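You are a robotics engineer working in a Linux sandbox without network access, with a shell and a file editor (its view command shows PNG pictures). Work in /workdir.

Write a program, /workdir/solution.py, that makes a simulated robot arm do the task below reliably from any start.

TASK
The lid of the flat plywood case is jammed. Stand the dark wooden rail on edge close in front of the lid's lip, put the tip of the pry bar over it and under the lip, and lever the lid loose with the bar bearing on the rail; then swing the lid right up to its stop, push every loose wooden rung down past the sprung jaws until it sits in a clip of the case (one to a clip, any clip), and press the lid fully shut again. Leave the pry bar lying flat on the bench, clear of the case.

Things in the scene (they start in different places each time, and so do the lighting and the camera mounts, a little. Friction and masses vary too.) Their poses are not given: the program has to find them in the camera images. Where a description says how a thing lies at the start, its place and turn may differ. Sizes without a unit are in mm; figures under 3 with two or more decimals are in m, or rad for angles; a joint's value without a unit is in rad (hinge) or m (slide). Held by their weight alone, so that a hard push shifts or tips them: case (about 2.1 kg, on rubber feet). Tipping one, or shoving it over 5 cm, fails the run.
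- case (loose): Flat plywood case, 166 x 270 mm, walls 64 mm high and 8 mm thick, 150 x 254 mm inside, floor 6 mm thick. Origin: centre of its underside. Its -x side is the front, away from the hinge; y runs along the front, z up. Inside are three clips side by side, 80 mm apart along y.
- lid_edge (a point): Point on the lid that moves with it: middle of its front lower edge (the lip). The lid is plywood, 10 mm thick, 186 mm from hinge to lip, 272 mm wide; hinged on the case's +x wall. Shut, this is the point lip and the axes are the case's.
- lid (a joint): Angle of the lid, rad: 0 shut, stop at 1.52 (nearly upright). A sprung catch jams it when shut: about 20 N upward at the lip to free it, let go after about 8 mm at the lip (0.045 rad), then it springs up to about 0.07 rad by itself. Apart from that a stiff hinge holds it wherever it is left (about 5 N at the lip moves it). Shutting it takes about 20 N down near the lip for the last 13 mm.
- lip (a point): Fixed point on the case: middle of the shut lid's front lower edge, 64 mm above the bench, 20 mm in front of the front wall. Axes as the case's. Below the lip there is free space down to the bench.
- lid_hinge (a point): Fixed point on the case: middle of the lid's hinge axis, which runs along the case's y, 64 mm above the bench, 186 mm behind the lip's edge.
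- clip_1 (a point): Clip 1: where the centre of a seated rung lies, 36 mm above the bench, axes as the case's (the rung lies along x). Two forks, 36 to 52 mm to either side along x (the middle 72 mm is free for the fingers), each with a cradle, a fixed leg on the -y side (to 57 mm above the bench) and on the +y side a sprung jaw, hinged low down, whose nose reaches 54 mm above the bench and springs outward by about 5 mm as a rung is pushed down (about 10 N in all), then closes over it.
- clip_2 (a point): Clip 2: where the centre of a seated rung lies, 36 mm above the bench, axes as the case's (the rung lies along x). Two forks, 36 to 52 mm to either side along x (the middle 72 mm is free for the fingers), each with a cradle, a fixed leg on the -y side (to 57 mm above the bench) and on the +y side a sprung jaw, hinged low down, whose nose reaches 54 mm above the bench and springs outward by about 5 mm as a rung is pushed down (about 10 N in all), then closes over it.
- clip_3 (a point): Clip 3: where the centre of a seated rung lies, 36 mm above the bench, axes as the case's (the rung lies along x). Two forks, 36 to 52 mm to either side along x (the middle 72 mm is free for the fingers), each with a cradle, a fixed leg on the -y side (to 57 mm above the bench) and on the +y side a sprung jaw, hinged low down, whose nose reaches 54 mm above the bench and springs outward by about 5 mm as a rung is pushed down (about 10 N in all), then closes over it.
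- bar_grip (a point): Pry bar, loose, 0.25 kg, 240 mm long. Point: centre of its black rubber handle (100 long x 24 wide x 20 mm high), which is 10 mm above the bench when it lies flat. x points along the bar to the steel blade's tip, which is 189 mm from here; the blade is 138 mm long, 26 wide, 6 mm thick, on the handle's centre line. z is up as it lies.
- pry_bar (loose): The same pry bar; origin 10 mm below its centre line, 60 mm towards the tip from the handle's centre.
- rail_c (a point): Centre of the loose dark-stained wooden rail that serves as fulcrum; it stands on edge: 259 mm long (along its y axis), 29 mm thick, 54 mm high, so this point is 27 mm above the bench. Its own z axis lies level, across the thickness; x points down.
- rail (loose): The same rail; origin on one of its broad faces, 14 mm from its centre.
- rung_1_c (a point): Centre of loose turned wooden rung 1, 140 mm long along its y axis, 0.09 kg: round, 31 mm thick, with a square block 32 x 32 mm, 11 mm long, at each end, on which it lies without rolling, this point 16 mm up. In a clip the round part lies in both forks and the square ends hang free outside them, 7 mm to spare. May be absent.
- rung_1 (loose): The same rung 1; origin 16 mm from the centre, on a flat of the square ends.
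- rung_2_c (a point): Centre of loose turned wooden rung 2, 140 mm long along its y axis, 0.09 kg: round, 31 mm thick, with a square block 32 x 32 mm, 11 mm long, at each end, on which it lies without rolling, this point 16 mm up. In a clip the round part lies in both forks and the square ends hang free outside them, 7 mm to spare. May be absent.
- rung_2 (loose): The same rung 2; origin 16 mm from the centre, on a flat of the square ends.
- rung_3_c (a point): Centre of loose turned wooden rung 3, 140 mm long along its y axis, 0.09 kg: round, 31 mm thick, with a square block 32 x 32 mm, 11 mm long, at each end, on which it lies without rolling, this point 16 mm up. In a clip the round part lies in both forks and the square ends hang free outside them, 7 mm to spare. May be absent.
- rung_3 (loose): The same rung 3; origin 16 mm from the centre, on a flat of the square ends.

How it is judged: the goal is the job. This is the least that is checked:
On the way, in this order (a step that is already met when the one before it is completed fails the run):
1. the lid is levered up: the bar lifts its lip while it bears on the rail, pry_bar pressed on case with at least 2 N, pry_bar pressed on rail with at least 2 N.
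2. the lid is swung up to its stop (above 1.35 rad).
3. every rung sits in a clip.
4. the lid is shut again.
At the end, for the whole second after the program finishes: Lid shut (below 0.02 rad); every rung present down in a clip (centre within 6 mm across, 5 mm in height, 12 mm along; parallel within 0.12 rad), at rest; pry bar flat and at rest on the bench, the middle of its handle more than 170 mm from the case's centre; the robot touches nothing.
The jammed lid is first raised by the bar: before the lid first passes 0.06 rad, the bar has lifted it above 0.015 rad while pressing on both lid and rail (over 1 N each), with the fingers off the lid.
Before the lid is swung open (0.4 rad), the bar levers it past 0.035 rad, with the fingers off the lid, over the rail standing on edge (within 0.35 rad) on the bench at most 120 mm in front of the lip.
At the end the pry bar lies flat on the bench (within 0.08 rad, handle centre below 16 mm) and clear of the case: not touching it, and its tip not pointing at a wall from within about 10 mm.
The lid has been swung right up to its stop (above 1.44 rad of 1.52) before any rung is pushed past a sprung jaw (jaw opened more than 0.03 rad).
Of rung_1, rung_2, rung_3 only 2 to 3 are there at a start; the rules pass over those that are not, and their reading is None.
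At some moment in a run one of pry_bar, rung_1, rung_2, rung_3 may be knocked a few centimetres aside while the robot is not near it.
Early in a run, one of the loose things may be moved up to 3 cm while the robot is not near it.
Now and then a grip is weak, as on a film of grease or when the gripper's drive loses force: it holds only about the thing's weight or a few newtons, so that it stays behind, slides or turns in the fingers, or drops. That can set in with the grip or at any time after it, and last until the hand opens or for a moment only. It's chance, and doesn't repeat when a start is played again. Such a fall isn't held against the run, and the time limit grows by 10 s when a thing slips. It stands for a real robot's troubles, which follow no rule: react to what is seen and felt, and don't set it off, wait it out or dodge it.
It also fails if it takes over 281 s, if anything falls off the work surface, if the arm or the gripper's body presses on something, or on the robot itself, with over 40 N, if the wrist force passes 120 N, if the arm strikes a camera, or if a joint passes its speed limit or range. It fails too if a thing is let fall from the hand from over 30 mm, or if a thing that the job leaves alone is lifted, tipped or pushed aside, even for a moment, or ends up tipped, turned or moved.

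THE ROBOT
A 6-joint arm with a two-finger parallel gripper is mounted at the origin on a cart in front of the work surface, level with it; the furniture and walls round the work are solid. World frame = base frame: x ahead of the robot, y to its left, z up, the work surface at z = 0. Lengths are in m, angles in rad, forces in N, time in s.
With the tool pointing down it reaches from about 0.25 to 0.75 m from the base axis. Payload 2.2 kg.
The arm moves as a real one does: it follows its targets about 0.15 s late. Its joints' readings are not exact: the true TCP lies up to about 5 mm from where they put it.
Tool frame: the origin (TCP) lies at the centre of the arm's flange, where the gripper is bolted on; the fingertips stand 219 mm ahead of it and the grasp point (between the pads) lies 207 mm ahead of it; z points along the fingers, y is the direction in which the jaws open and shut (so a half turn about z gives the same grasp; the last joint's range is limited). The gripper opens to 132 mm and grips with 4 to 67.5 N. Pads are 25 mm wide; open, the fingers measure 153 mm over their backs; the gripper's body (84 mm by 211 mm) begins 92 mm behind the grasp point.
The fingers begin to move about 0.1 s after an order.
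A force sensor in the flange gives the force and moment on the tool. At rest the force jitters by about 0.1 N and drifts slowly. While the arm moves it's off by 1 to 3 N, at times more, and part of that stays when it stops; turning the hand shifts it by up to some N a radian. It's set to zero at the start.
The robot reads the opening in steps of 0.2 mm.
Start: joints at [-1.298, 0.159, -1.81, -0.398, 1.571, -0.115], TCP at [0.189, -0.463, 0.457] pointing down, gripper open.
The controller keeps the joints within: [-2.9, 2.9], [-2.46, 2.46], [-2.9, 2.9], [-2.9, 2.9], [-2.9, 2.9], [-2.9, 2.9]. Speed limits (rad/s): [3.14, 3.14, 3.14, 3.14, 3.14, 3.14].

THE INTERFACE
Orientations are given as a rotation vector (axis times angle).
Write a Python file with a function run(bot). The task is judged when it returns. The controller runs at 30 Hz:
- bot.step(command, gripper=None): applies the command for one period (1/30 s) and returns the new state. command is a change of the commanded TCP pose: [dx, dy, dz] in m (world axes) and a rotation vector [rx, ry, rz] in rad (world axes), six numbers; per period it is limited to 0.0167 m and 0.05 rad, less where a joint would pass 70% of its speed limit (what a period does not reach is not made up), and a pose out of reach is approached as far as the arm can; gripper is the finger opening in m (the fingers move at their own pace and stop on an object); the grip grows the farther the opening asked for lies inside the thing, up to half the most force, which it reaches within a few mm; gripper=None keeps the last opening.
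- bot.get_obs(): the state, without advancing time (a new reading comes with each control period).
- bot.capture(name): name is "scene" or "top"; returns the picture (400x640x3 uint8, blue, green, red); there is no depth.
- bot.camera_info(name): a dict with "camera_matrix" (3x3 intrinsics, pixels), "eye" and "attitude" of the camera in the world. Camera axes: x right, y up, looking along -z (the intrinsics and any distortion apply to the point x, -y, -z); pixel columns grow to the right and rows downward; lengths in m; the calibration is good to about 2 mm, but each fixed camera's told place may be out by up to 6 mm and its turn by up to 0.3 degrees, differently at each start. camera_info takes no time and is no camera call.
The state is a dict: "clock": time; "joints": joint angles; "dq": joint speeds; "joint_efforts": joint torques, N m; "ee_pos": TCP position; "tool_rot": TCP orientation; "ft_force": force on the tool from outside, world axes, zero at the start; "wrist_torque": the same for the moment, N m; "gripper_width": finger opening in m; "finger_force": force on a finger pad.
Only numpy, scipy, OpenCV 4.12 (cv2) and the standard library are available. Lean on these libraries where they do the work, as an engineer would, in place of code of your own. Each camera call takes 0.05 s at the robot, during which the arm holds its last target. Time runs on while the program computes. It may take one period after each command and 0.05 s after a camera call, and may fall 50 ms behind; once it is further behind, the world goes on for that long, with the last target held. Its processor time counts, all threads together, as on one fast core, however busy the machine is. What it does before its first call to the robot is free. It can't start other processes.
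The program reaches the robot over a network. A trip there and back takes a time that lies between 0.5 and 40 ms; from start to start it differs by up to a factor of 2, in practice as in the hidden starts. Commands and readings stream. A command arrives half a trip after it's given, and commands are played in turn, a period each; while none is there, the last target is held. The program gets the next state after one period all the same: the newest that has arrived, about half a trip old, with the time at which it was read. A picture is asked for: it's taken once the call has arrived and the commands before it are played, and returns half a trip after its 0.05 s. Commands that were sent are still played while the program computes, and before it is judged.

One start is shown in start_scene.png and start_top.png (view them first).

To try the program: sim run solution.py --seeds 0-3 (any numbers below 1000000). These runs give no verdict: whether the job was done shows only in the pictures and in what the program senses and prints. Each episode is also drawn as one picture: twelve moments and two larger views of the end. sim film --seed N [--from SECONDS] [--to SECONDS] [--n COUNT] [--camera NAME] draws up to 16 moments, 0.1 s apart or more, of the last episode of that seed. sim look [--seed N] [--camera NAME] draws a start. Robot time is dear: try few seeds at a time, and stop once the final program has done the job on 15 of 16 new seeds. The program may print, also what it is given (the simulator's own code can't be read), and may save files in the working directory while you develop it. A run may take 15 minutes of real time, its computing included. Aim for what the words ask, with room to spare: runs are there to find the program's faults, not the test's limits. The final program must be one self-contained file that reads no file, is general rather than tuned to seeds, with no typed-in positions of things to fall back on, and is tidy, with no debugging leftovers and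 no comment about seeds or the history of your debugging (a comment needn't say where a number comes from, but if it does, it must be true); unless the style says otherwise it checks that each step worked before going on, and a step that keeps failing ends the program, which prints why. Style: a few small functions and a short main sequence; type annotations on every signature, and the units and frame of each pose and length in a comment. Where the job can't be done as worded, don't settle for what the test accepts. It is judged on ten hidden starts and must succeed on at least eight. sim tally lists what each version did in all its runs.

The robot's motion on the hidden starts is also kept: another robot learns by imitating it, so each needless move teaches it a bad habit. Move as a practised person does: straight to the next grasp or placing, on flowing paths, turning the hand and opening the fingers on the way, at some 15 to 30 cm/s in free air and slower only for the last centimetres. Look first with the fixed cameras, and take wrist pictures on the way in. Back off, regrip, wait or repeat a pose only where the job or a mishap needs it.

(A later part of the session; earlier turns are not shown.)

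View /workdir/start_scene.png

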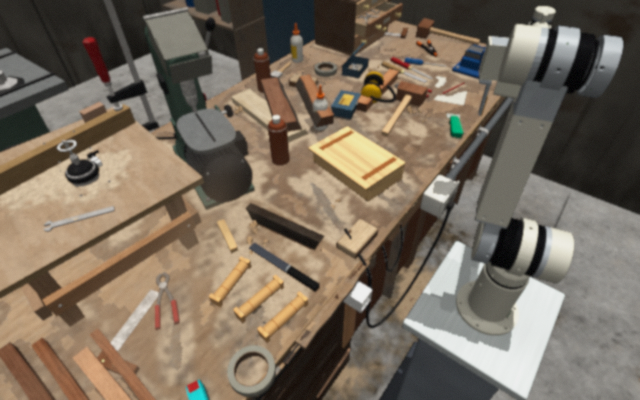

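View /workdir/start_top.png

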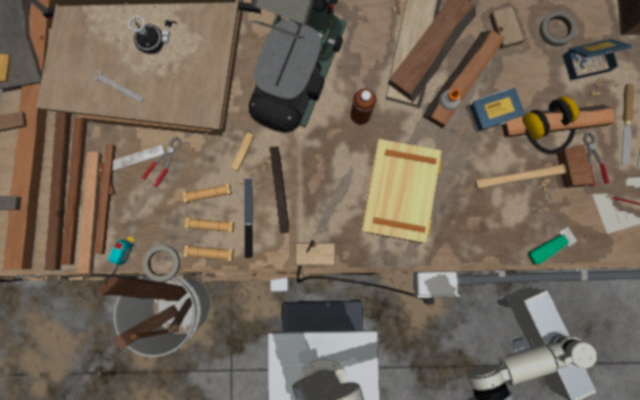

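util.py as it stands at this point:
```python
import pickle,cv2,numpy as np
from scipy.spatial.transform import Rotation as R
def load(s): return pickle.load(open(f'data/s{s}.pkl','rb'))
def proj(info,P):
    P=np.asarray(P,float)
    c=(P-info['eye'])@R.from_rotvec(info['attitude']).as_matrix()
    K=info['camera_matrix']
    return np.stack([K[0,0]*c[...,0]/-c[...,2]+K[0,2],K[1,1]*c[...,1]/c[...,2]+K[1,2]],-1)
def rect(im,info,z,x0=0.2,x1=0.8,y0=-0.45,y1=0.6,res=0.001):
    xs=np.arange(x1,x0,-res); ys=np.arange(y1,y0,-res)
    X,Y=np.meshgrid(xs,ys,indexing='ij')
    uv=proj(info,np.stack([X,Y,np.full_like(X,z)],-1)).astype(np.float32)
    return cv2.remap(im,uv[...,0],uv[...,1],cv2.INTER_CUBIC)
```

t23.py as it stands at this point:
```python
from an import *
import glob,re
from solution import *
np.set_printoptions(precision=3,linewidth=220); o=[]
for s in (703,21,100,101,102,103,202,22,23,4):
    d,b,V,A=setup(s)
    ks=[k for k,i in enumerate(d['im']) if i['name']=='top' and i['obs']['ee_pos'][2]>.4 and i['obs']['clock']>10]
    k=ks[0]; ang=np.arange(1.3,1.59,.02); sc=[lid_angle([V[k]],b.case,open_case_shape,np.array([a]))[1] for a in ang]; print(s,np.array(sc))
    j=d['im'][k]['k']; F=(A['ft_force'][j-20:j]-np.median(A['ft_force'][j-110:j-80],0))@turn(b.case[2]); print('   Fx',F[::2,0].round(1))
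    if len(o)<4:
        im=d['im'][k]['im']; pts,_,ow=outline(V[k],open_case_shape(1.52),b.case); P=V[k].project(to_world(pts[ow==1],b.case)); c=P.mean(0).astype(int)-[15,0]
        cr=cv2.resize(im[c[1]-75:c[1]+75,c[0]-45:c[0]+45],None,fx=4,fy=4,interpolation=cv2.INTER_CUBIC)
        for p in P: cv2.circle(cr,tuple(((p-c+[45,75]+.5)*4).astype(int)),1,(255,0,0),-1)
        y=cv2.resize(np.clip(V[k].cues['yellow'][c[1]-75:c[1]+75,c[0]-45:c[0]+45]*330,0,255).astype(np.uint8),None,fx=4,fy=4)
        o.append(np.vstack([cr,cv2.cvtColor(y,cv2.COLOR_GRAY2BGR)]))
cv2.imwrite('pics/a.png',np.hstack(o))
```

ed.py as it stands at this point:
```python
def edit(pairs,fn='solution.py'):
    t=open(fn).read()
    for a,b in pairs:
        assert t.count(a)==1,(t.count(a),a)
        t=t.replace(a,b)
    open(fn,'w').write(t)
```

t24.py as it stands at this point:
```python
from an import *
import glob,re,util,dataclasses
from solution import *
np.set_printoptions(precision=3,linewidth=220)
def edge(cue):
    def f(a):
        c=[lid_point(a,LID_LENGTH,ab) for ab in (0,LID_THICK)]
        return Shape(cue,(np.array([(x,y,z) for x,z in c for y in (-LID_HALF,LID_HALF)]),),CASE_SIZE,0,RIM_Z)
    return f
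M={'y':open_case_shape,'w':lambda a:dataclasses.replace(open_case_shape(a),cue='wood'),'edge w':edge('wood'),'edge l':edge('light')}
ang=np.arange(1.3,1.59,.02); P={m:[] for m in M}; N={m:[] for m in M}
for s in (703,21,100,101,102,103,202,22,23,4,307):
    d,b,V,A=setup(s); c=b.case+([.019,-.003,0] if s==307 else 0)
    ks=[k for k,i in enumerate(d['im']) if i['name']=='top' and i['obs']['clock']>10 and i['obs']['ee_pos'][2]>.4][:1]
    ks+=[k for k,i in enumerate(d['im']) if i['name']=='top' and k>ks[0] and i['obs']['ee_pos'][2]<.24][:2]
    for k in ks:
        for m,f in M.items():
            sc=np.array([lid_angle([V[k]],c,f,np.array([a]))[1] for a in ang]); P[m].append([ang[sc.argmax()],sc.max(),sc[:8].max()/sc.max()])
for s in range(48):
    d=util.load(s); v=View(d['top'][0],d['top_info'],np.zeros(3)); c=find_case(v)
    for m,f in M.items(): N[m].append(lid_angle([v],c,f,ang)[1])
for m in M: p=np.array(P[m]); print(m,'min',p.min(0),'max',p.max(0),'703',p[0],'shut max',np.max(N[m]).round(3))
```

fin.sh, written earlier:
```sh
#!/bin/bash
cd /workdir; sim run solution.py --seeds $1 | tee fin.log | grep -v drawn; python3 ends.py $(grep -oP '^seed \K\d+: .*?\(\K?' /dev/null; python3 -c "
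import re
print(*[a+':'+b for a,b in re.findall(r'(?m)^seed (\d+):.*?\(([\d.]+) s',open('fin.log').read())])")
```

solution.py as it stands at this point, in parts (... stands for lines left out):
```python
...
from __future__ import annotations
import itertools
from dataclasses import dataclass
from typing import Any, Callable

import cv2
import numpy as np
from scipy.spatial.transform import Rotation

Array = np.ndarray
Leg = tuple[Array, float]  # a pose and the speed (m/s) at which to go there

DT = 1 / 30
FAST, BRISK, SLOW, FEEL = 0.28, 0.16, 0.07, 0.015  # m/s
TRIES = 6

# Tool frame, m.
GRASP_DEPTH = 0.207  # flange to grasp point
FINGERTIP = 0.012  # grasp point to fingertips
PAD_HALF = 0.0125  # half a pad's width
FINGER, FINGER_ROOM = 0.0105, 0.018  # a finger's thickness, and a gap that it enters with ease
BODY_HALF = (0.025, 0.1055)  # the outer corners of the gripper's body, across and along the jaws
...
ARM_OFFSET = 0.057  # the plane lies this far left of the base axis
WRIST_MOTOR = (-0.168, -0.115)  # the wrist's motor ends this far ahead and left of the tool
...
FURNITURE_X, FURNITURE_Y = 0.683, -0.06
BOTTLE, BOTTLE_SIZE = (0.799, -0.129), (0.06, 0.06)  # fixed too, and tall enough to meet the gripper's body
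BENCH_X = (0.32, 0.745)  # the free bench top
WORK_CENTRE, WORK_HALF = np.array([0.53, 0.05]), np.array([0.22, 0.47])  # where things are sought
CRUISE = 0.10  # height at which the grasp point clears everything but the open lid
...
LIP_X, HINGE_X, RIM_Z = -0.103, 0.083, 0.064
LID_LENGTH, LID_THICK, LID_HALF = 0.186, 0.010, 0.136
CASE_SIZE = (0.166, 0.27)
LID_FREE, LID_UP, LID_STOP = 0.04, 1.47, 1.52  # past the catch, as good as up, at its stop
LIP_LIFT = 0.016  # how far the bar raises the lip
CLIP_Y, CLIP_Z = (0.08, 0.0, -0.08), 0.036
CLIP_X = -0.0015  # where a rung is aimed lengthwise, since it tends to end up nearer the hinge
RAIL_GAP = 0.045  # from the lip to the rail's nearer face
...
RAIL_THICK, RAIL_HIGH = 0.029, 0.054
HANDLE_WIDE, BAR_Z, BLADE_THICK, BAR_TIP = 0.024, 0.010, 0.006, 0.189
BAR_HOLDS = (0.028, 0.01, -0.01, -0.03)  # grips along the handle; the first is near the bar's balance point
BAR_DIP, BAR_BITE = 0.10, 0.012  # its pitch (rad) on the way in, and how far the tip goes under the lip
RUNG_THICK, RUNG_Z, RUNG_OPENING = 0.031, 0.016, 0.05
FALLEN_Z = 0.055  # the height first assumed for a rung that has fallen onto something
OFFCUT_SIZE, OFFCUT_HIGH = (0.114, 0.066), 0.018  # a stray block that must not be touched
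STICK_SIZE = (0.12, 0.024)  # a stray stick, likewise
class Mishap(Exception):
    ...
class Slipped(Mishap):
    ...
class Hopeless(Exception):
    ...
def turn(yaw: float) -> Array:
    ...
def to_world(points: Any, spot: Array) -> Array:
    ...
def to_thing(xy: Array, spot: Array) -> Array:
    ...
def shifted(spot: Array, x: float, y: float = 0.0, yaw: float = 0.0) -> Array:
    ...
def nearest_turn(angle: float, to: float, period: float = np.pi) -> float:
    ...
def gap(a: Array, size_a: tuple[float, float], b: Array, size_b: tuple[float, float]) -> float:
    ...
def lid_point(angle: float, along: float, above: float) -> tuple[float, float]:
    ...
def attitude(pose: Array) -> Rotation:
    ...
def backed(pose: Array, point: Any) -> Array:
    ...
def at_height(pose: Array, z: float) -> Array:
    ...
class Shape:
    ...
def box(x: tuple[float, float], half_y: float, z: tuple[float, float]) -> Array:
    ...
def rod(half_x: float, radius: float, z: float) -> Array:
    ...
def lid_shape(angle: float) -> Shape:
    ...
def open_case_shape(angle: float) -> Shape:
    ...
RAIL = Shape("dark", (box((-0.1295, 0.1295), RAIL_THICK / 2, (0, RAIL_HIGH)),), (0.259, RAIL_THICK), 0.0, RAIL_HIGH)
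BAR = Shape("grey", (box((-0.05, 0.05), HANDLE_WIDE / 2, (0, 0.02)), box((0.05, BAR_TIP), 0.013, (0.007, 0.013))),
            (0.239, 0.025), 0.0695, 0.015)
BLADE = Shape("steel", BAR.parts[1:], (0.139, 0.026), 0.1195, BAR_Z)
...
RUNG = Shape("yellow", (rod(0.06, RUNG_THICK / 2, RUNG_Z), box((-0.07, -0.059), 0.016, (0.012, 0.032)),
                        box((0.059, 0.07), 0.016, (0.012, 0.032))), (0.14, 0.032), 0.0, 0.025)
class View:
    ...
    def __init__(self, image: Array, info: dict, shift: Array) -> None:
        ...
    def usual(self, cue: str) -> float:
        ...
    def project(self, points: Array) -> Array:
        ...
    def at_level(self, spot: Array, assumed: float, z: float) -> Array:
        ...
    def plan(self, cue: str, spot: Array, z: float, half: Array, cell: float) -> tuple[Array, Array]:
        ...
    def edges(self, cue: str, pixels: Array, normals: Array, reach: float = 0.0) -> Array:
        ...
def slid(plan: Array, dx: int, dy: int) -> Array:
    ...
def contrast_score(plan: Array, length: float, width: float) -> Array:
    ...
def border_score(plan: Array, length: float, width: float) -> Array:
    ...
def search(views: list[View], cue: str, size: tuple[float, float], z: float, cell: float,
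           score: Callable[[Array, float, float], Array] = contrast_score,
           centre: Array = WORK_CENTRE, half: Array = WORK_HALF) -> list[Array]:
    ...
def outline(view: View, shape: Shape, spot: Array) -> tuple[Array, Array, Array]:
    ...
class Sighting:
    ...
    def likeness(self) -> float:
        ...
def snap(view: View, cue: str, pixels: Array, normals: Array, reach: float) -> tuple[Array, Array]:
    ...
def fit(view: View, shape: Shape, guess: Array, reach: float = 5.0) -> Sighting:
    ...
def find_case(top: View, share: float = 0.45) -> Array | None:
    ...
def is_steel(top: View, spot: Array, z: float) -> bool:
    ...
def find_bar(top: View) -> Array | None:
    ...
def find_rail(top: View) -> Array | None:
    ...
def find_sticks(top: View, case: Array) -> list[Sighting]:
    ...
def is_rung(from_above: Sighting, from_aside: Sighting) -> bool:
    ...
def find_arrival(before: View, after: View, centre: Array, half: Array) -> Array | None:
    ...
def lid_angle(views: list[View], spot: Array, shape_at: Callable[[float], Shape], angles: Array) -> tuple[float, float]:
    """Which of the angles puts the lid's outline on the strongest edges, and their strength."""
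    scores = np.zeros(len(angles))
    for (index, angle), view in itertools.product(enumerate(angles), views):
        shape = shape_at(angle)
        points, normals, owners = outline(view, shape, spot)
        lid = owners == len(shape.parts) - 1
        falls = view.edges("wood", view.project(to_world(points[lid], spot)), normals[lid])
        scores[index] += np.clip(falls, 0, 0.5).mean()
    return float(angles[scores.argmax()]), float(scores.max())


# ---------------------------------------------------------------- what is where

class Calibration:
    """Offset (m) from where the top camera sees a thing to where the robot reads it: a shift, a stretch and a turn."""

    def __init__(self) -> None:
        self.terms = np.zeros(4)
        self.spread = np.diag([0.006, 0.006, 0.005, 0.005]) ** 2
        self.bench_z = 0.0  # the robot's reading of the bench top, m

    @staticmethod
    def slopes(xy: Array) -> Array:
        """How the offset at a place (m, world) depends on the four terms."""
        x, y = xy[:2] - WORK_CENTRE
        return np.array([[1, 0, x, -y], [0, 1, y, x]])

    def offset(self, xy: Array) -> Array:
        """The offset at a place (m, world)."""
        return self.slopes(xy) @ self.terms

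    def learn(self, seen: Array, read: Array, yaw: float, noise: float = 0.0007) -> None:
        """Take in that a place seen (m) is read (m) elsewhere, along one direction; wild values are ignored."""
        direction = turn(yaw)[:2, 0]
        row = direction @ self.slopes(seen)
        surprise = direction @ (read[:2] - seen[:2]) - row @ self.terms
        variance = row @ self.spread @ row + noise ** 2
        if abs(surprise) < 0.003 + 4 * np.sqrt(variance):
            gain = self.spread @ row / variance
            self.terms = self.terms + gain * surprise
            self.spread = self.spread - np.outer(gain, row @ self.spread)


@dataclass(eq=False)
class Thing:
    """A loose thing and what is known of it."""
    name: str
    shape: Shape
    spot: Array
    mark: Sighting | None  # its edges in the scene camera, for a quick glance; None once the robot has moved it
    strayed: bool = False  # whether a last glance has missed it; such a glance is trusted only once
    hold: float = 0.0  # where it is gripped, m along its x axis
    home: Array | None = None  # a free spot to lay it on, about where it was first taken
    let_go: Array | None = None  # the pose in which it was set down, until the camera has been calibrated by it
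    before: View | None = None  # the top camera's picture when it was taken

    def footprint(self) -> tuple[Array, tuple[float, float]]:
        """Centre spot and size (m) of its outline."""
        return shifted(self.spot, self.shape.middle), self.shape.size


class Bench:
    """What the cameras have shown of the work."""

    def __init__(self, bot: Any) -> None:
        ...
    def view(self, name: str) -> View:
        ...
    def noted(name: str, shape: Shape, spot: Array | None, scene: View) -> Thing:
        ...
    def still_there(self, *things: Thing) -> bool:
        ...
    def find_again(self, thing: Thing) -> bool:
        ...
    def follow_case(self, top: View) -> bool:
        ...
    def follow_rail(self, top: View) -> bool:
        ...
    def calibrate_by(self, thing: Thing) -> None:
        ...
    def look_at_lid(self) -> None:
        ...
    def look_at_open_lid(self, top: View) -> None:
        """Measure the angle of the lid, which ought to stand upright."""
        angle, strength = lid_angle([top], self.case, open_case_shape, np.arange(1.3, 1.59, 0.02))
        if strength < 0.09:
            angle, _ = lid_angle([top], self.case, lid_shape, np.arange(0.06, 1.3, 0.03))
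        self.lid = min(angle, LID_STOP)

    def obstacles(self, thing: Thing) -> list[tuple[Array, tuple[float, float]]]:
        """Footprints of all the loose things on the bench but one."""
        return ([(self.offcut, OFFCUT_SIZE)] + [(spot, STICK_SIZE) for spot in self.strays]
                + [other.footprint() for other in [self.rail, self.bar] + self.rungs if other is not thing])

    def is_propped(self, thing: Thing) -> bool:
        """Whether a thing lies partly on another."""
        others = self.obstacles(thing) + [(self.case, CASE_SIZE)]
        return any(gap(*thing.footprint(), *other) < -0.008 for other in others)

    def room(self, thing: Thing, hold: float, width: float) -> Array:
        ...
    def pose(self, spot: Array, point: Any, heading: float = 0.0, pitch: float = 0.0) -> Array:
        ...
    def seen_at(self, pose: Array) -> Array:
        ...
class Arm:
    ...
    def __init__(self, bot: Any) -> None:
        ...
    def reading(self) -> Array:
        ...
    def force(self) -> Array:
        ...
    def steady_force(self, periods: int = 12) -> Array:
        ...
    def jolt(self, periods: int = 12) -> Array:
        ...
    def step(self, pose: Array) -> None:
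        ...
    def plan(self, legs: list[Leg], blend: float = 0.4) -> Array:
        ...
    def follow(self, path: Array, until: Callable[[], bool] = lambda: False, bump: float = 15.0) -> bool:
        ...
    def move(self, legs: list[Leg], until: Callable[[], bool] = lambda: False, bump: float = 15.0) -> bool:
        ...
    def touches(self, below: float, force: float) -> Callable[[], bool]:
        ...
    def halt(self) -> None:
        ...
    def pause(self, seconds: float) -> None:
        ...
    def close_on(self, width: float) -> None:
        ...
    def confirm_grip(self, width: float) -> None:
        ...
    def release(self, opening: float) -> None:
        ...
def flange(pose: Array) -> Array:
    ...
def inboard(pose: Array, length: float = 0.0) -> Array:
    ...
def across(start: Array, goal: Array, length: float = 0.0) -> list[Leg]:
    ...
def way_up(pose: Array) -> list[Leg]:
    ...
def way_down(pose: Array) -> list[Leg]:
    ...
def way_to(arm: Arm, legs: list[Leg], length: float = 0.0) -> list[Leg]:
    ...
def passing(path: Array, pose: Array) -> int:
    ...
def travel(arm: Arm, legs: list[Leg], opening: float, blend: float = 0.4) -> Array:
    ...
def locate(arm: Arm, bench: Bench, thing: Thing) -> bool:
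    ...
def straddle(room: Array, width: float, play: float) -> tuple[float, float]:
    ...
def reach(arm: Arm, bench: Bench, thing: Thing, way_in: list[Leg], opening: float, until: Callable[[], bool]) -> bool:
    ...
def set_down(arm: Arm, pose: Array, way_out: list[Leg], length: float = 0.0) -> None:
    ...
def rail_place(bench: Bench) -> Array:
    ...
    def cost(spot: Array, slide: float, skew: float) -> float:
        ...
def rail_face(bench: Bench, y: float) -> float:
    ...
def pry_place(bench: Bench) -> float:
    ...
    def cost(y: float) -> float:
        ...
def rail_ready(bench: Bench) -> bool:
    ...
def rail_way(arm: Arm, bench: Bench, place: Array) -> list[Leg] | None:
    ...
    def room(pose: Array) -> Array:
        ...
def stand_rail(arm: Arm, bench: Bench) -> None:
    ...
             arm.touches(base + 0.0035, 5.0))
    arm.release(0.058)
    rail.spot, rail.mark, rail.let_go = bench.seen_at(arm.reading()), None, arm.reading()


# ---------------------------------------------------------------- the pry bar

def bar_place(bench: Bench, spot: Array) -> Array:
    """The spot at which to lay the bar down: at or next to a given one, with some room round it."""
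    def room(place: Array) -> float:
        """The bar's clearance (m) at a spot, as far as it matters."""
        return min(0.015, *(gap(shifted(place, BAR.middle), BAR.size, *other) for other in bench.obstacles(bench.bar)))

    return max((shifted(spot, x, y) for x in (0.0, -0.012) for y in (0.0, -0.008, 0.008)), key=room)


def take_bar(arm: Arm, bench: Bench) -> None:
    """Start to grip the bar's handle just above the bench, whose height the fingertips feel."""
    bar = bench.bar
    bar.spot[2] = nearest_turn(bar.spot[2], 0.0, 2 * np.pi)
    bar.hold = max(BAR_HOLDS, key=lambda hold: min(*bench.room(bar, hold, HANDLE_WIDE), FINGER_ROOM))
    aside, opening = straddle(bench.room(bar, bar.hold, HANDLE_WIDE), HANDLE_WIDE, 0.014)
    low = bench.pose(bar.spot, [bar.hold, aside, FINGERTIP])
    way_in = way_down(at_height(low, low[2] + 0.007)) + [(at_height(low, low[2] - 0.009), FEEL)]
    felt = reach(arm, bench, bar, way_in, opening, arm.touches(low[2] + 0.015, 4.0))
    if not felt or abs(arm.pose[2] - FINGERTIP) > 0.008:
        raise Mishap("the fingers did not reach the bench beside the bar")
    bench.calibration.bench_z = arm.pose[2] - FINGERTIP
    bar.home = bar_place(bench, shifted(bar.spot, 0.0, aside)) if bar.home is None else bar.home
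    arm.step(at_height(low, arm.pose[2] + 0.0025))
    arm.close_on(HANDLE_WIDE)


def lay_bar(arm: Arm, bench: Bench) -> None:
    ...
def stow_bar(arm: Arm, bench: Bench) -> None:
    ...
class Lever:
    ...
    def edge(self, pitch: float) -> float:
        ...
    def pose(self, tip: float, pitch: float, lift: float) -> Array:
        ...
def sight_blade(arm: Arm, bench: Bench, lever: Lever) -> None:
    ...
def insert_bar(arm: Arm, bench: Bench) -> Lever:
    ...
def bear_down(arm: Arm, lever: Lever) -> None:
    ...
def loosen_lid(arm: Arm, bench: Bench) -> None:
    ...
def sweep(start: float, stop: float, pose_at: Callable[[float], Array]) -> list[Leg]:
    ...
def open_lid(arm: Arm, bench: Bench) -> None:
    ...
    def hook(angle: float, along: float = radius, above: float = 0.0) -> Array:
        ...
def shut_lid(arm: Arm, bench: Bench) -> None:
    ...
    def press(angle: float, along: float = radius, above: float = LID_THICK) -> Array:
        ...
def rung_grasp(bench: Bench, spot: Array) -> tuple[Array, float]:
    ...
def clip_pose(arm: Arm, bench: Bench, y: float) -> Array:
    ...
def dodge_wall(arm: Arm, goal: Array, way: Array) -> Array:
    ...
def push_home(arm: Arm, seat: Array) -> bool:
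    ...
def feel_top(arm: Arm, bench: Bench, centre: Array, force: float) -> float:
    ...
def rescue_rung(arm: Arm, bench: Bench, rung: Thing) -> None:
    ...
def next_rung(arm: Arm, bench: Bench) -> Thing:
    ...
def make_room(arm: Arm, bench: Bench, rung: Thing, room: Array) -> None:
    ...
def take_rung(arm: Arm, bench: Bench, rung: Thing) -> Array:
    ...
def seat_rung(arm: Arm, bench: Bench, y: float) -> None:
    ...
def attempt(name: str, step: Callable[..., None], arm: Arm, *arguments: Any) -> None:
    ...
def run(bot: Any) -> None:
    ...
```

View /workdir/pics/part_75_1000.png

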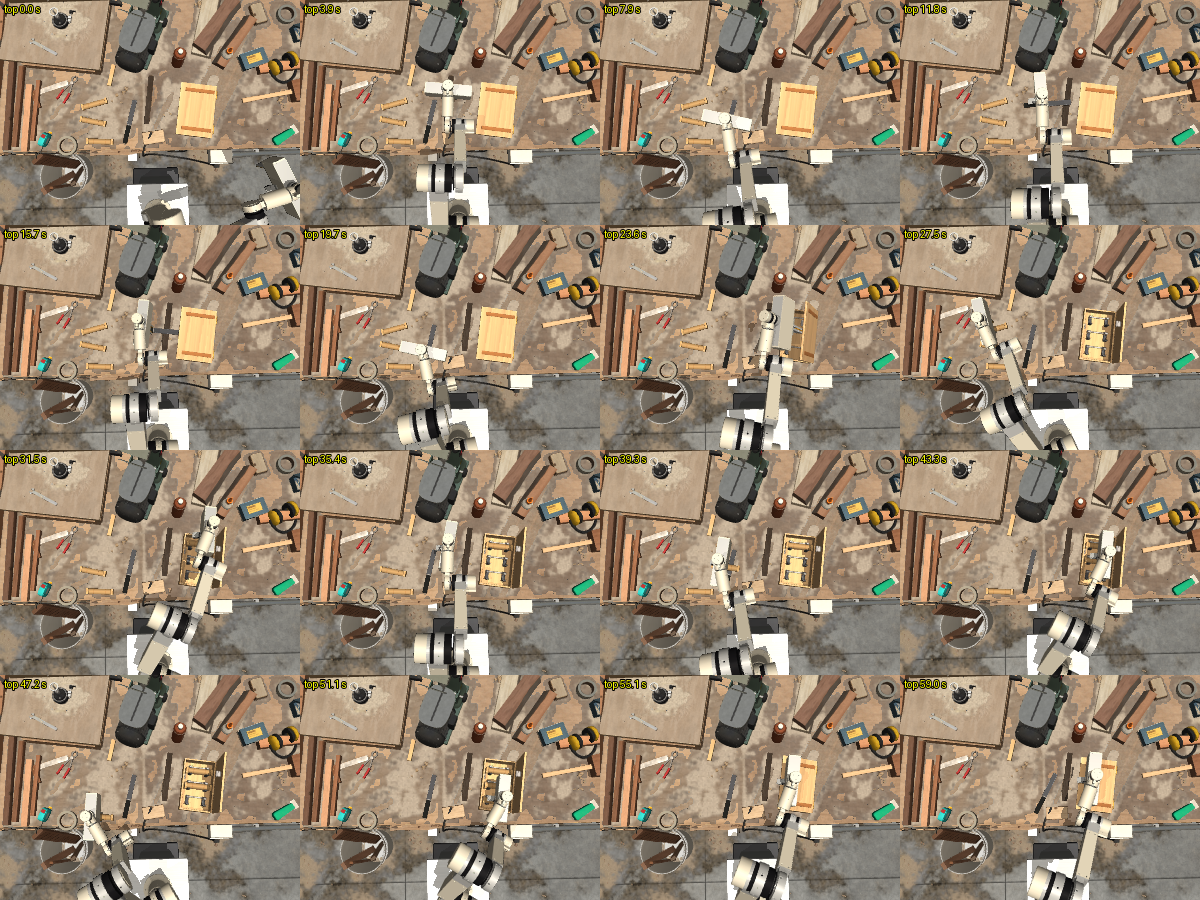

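```bash
cd /workdir && sim film --seed 1000 --from 55.5 --to 59 --n 16 --camera top && python3 - <<'E'
import cv2,glob,numpy as np
f=sorted(glob.glob('pics/part_*_1000.png'),key=lambda p:int(p.split('_')[1]))[-1]
p=cv2.imread(f); o=[]
for r in range(4):
    row=[]
    for c in range(4):
        t=p[r*225:(r+1)*225,c*300:(c+1)*300]; x=cv2.resize(t[70:160,105:225],None,fx=3,fy=3,interpolation=cv2.INTER_CUBIC); x[:14,:70]=t[:14,:70]; row.append(x)
    o.append(np.hstack(row))
cv2.imwrite('pics/b.png',np.vstack(o))
E
```

View /workdir/pics/b.png

```text
picture: /workdir/pics/part_76_1000.png
```

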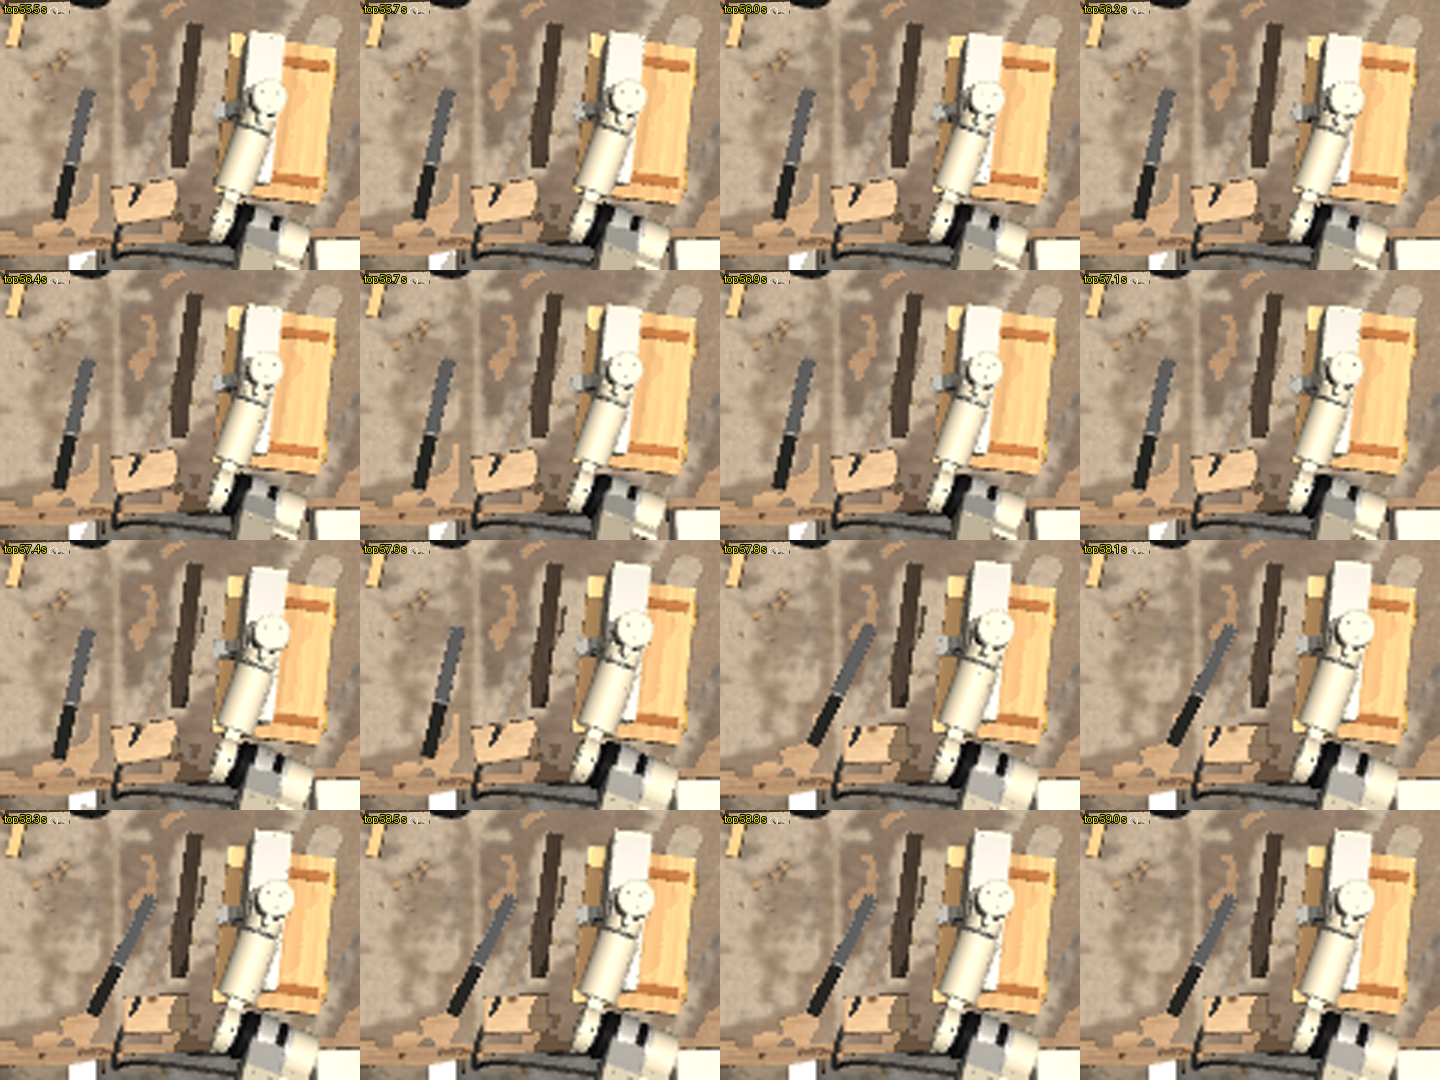

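```bash
cd /workdir && cat > t23.py <<'E'
from util import *
import solution as S, pickle, itertools
np.set_printoptions(precision=3,suppress=True,linewidth=200); cv2.setNumThreads(1)
class B:
    def __init__(s,d): s.d=d;s.k=0
    def capture(s,n): s.k+=1; return s.d[n][int(s.k>2)]
    def camera_info(s,n): return s.d[n+'_info']
R=[]
for s in range(48):
    try: b=S.Bench(B(load(s))); b.rail.spot=S.rail_place(b)
    except S.Hopeless: continue
    b.bot=None; R.append((s,b))
pickle.dump(R,open('benches.pkl','wb'))
for s,b in R:
    st=[(b.offcut,S.OFFCUT_SIZE)]+[(x,S.STICK_SIZE) for x in b.strays]
    def c(p,obs): return min(S.gap(S.shifted(p,S.BAR.middle),S.BAR.size,*o) for o in obs)
    opts=[np.array([x,y,a]) for x in np.arange(.38,.495,.01) for y in np.arange(-.05,.25,.01) for a in (-.3,-.15,0,.15,.3)]
    opts=[p for p in opts if c(p,b.obstacles(b.bar))>.025]
    p=max(opts,key=lambda p:c(p,st))
    print(s,b.bar.spot,'%.3f'%c(b.bar.spot,st),'best',p,'%.3f'%c(p,st),len(b.strays))
E
python3 t23.py
```

```text
0 [ 0.484  0.215 -0.289] 0.053 best [ 0.38  0.18 -0.3 ] 0.119 1
1 [0.402 0.175 0.181] 0.067 best [ 0.39  0.2  -0.3 ] 0.129 1
2 [0.493 0.232 0.084] 0.044 best [ 0.46  0.09 -0.3 ] 0.073 1
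3 [ 0.427  0.181 -0.023] 0.042 best [ 0.38  0.16 -0.3 ] 0.129 1
4 [0.46  0.148 0.054] 0.049 best [ 0.38  0.17 -0.3 ] 0.134 1
5 [ 0.388  0.205 -0.234] 0.065 best [ 0.47  0.14 -0.3 ] 0.115 1
6 [0.424 0.117 0.184] 0.035 best [ 0.38  0.14 -0.3 ] 0.114 1
7 [ 0.492  0.158 -0.209] 0.095 best [ 0.38  0.2  -0.3 ] 0.117 1
8 [ 0.408  0.172 -0.007] 0.025 best [ 0.47  0.17 -0.3 ] 0.086 3
9 [ 0.454  0.218 -0.351] 0.111 best [ 0.38  0.21 -0.3 ] 0.143 1
11 [0.47  0.204 0.215] 0.021 best [ 0.4   0.13 -0.3 ] 0.071 1
12 [0.436 0.147 0.063] 0.016 best [ 0.4   0.12 -0.3 ] 0.119 1
13 [0.504 0.194 0.139] -0.000 best [0.38 0.18 0.15] 0.113 1
14 [0.404 0.233 0.056] 0.035 best [ 0.38  0.18 -0.3 ] 0.133 1
15 [ 0.412  0.191 -0.006] 0.009 best [ 0.39  0.16 -0.3 ] 0.097 1
16 [0.429 0.187 0.282] 0.069 best [ 0.45  0.14 -0.3 ] 0.140 1
17 [0.423 0.178 0.174] 0.040 best [ 0.4   0.17 -0.3 ] 0.138 1
18 [0.508 0.151 0.208] 0.034 best [ 0.39  0.21 -0.3 ] 0.114 1
19 [0.477 0.2   0.032] 0.038 best [ 0.38  0.09 -0.3 ] 0.076 1
20 [0.471 0.194 0.023] 0.030 best [ 0.45  0.17 -0.3 ] 0.115 1
21 [ 0.487  0.184 -0.076] 0.014 best [0.42 0.19 0.3 ] 0.069 1
22 [0.372 0.2   0.043] 0.004 best [ 0.49  0.11 -0.3 ] 0.095 2
23 [ 0.431  0.143 -0.121] 0.058 best [ 0.38  0.15 -0.3 ] 0.114 1
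24 [ 0.502  0.176 -0.001] 0.055 best [ 0.44  0.16 -0.3 ] 0.141 1
25 [0.442 0.173 0.228] 0.036 best [0.38 0.2  0.3 ] 0.101 1
26 [0.394 0.184 0.069] 0.027 best [ 0.44  0.14 -0.3 ] 0.101 1
27 [ 0.414  0.216 -0.139] 0.040 best [ 0.46  0.13 -0.3 ] 0.138 1
28 [0.392 0.202 0.149] 0.050 best [ 0.39  0.21 -0.3 ] 0.107 1
29 [ 0.444  0.122 -0.037] 0.033 best [ 0.48  0.1  -0.3 ] 0.091 1
30 [ 0.411  0.163 -0.056] 0.075 best [ 0.38  0.18 -0.3 ] 0.115 1
31 [0.431 0.15  0.265] 0.011 best [ 0.43  0.15 -0.3 ] 0.110 1
32 [0.49  0.18  0.208] 0.032 best [ 0.38  0.22 -0.3 ] 0.130 1
33 [ 0.435  0.209 -0.057] 0.034 best [ 0.4   0.17 -0.3 ] 0.116 1
34 [ 0.457  0.187 -0.028] 0.043 best [ 0.39  0.18 -0.3 ] 0.128 1
35 [ 0.515  0.254 -0.265] 0.029 best [ 0.39  0.12 -0.3 ] 0.066 1
36 [0.441 0.11  0.007] 0.031 best [ 0.38  0.12 -0.3 ] 0.100 1
37 [0.443 0.193 0.153] 0.029 best [ 0.38  0.11 -0.3 ] 0.068 1
38 [0.4   0.185 0.041] 0.048 best [0.38 0.19 0.3 ] 0.100 1
39 [0.433 0.143 0.171] 0.049 best [ 0.38  0.16 -0.3 ] 0.125 1
40 [ 0.426  0.178 -0.281] 0.061 best [ 0.38  0.18 -0.3 ] 0.087 1
41 [0.42  0.187 0.353] 0.041 best [ 0.39  0.16 -0.3 ] 0.127 2
42 [ 0.484  0.178 -0.007] 0.059 best [ 0.38  0.19 -0.3 ] 0.151 1
43 [0.388 0.162 0.206] 0.040 best [ 0.47  0.12 -0.3 ] 0.089 2
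44 [0.429 0.231 0.147] 0.048 best [ 0.4   0.16 -0.3 ] 0.101 1
45 [0.476 0.163 0.309] 0.019 best [ 0.46  0.17 -0.3 ] 0.114 1
46 [ 0.451  0.219 -0.138] 0.026 best [ 0.47  0.15 -0.3 ] 0.117 1
47 [0.463 0.113 0.102] 0.056 best [ 0.47  0.14 -0.3 ] 0.102 1
```

```bash
cd /workdir && cp solution.py v23.py && cat > e42.py <<'E'
from ed import edit
edit([
('''    def obstacles(self, thing: Thing) -> list[tuple[Array, tuple[float, float]]]:
        """Footprints of all the loose things on the bench but one."""
        return ([(self.offcut, OFFCUT_SIZE)] + [(spot, STICK_SIZE) for spot in self.strays]
                + [other.footprint() for other in [self.rail, self.bar] + self.rungs if other is not thing])
''','''    def clutter(self) -> list[Footprint]:
        """Footprints of the stray things, which the job leaves alone."""
        return [(self.offcut, OFFCUT_SIZE)] + [(spot, STICK_SIZE) for spot in self.strays]

    def obstacles(self, thing: Thing) -> list[Footprint]:
        """Footprints of all the loose things on the bench but one."""
        others = [other for other in [self.rail, self.bar] + self.rungs if other is not thing]
        return self.clutter() + [other.footprint() for other in others]
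'''),
('''    def footprint(self) -> tuple[Array, tuple[float, float]]:
        """Centre spot and size (m) of its outline."""
''','''    def footprint(self) -> Footprint:
        """Its outline on the bench."""
'''),
('''Leg = tuple[Array, float]  # a pose and the speed (m/s) at which to go there
''','''Leg = tuple[Array, float]  # a pose and the speed (m/s) at which to go there
Footprint = tuple[Array, tuple[float, float]]  # a rectangle on the bench: its centre's spot and its size (m)
'''),
('''def bar_place(bench: Bench, spot: Array) -> Array:
    """The spot at which to lay the bar down: at or next to a given one, with some room round it."""
    def room(place: Array) -> float:
        """The bar's clearance (m) at a spot, as far as it matters."""
        return min(0.015, *(gap(shifted(place, BAR.middle), BAR.size, *other) for other in bench.obstacles(bench.bar)))

    return max((shifted(spot, x, y) for x in (0.0, -0.012) for y in (0.0, -0.008, 0.008)), key=room)
''','''def bar_place(bench: Bench) -> Array:
    """A spot near the bar's present one at which to lay it down, well away from the bench's edge and the clutter."""
    spot, obstacles, clutter = bench.bar.spot, bench.obstacles(bench.bar), bench.clutter()

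    def merit(place: Array) -> float:
        """How good a spot is, by the clearances (m) there as far as they matter."""
        middle = shifted(place, BAR.middle)
        room, spare = (min(gap(middle, BAR.size, *other) for other in others) for others in (obstacles, clutter))
        return 10 * min(room, 0.02) + min(room, 0.05) + min(spare, 0.11) - 0.02 * place[1]

    places = itertools.product(np.linspace(BENCH_X[0] + 0.09, FURNITURE_X - BAR_TIP, 3),
                               spot[1] + np.arange(-0.14, 0.041, 0.02), (-0.3, 0.0, 0.3))
    return max([spot, *map(np.array, places)], key=merit)
'''),
('''bar_place(bench, shifted(bar.spot, 0.0, aside)) if''','''bar_place(bench) if'''),
('''# a free spot to lay it on, about where it was first taken''','''# a free spot to lay it on, known once it has been taken'''),
])
E
python3 e42.py && cat > t24.py <<'E'
from util import *
import solution as S, pickle,time
np.set_printoptions(precision=3,suppress=True,linewidth=200)
o=[];Q=[]
for s,b in pickle.load(open('benches.pkl','rb')):
    b.bar.spot[2]=S.nearest_turn(b.bar.spot[2],0,2*np.pi)
    t=time.process_time(); p=S.bar_place(b); t=time.process_time()-t
    c=lambda obs: min(S.gap(S.shifted(p,S.BAR.middle),S.BAR.size,*x) for x in obs)
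    Q.append([c(b.clutter()),c(b.obstacles(b.bar)),np.linalg.norm(p[:2]-b.case[:2]),c([(b.case,S.CASE_SIZE)]),t,*p])
    d=load(s); im=d['top'][0].copy(); v=S.View(im,d['top_info'],np.zeros(3))
    for sp,sz,col in [(S.shifted(p,S.BAR.middle),S.BAR.size,(0,255,0)),(b.rail.spot,S.RAIL.size,(255,255,0))]+[(*x,(0,0,255)) for x in b.clutter()]:
        q=v.project(S.to_world([[i*sz[0]/2,j*sz[1]/2,.015] for i,j in((1,1),(1,-1),(-1,-1),(-1,1))],sp)); cv2.polylines(im,[q.round().astype(np.int32)],True,col,1)
    im=im[125:300,150:400].copy(); cv2.putText(im,str(s),(3,15),0,.5,(0,255,0),1); o.append(im)
print(np.percentile(Q,[0,10,50,100],axis=0))
o.append(o[0]*0)
cv2.imwrite('pics/b.png',np.vstack([np.hstack(o[i:i+6]) for i in range(0,48,6)]))
E
python3 t24.py; awk 'length>120' solution.py
```

View /workdir/pics/b.png

```text
[[ 0.056  0.028  0.314  0.148  0.014  0.41   0.08  -0.3  ]
 [ 0.071  0.054  0.34   0.177  0.015  0.41   0.108 -0.3  ]
 [ 0.109  0.079  0.405  0.238  0.018  0.452  0.133 -0.3  ]
 [ 0.121  0.121  0.469  0.321  0.032  0.494  0.194  0.3  ]]
```

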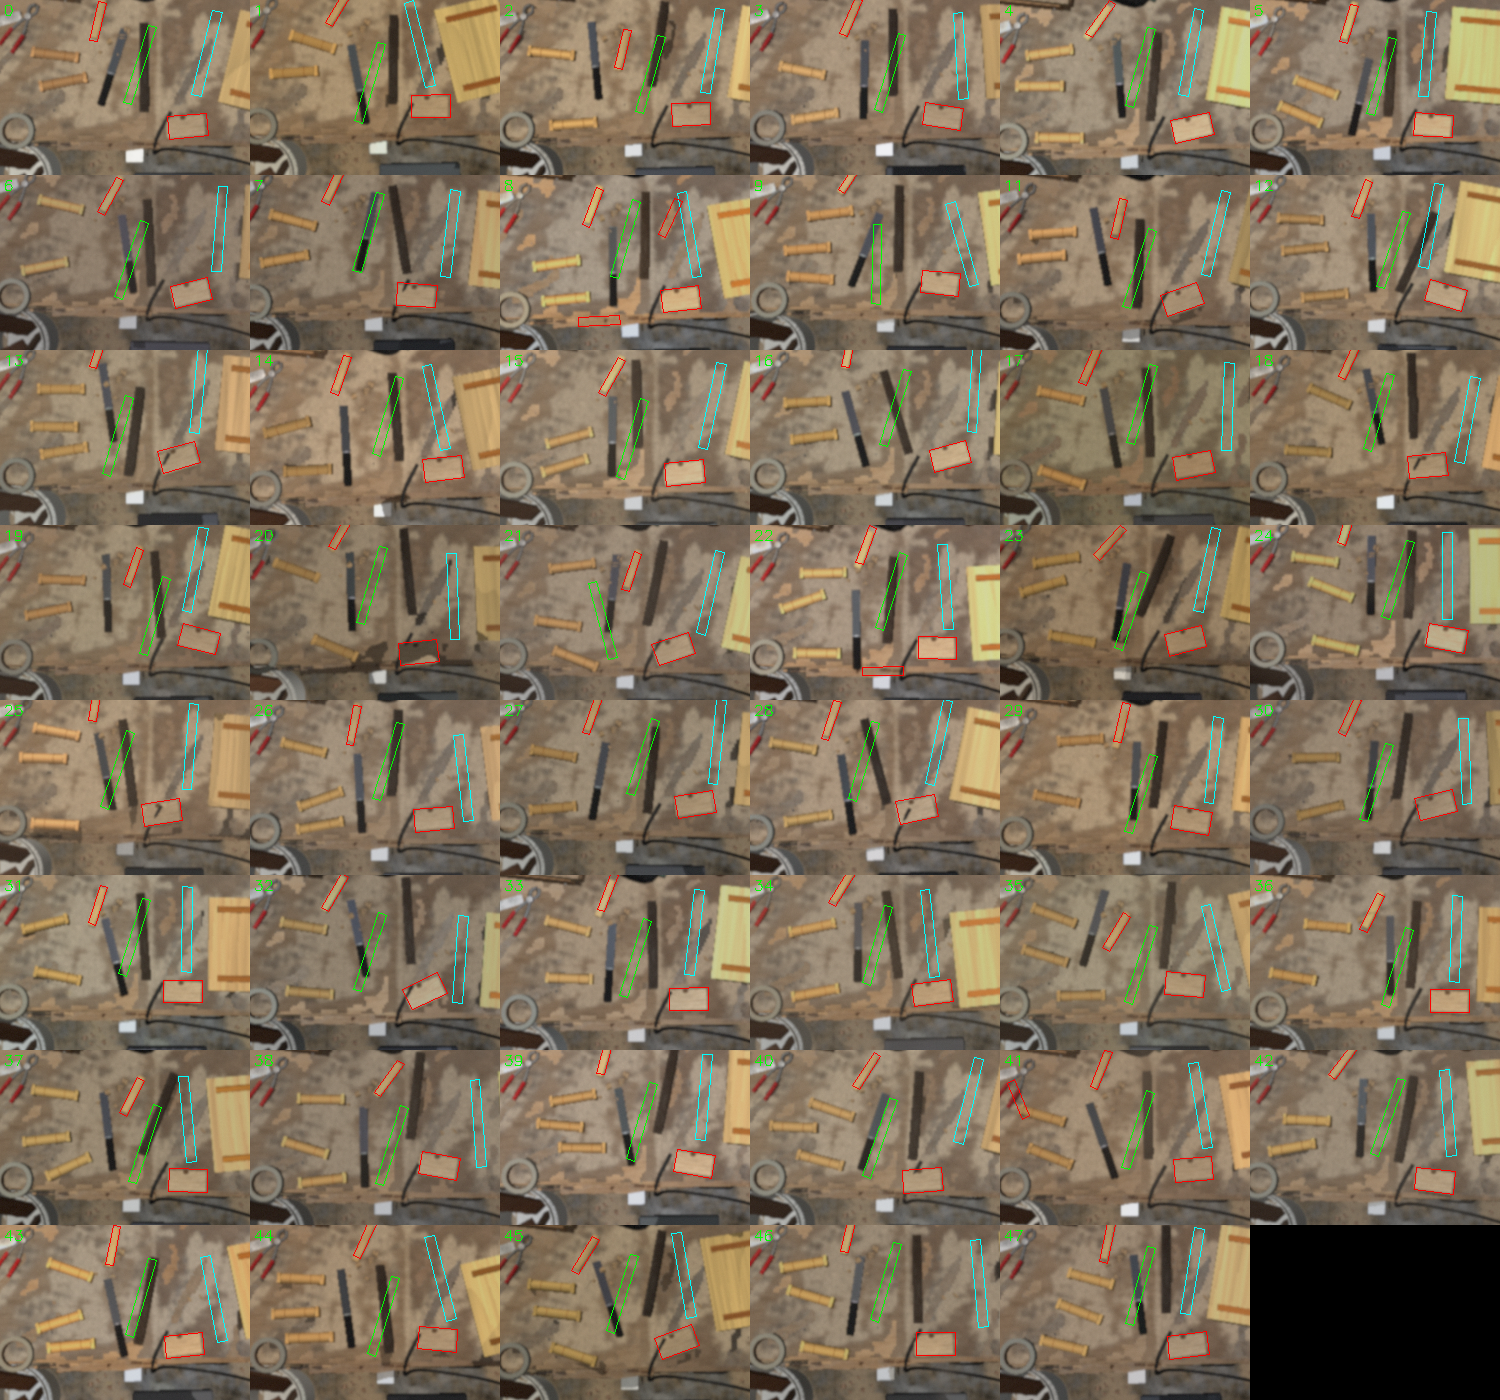

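```bash
cd /workdir && cat > e43.py <<'E'
from ed import edit
edit([
('''        """How good a spot is, by the clearances (m) there as far as they matter."""''',
 '''        """How good a spot is, by the clearances (m) there as far as they matter and the way (m) from the case."""'''),
('''        return 10 * min(room, 0.02) + min(room, 0.05) + min(spare, 0.11) - 0.02 * place[1]
''','''        way = np.linalg.norm(place[:2] - bench.case[:2])
        return 10 * min(room, 0.02) + min(room, 0.05) + min(spare, 0.11) - 0.02 * way
''')])
E
python3 e43.py && python3 t24.py && awk 'length>120' solution.py; ./fin.sh 1100-1103; sim tally | tail -1
```

View /workdir/pics/a.png

```text
[[ 0.056  0.028  0.314  0.148  0.014  0.41   0.08  -0.3  ]
 [ 0.071  0.054  0.34   0.173  0.015  0.41   0.107 -0.3  ]
 [ 0.109  0.079  0.398  0.238  0.017  0.494  0.133 -0.3  ]
 [ 0.127  0.121  0.469  0.321  0.024  0.494  0.194  0.3  ]]
seed 1100: ran (50.28 s, 0.37 s of it while the program computed)
  peaks (forces smoothed over 0.04 s; joint_speed as a share of its limit): {'wrist_N': 38.19, 'joint_speed': 0.55}
seed 1101: ran (51.25 s, 0.45 s of it while the program computed)
  peaks (forces smoothed over 0.04 s; joint_speed as a share of its limit): {'wrist_N': 40.04, 'joint_speed': 0.4}
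seed 1102: ran (59.92 s, 0.55 s of it while the program computed)
  peaks (forces smoothed over 0.04 s; joint_speed as a share of its limit): {'wrist_N': 49.67, 'joint_speed': 0.47}
seed 1103: ran (50.6 s, 0.54 s of it while the program computed)
  peaks (forces smoothed over 0.04 s; joint_speed as a share of its limit): {'wrist_N': 49.03, 'joint_speed': 0.48}
4 run
version 24, solution.py as it stands: 4 runs, on seeds 1100-1103; peak wrist force 50 N, highest fall 0 mm, largest shift of a thing to be left alone 4 mm
```

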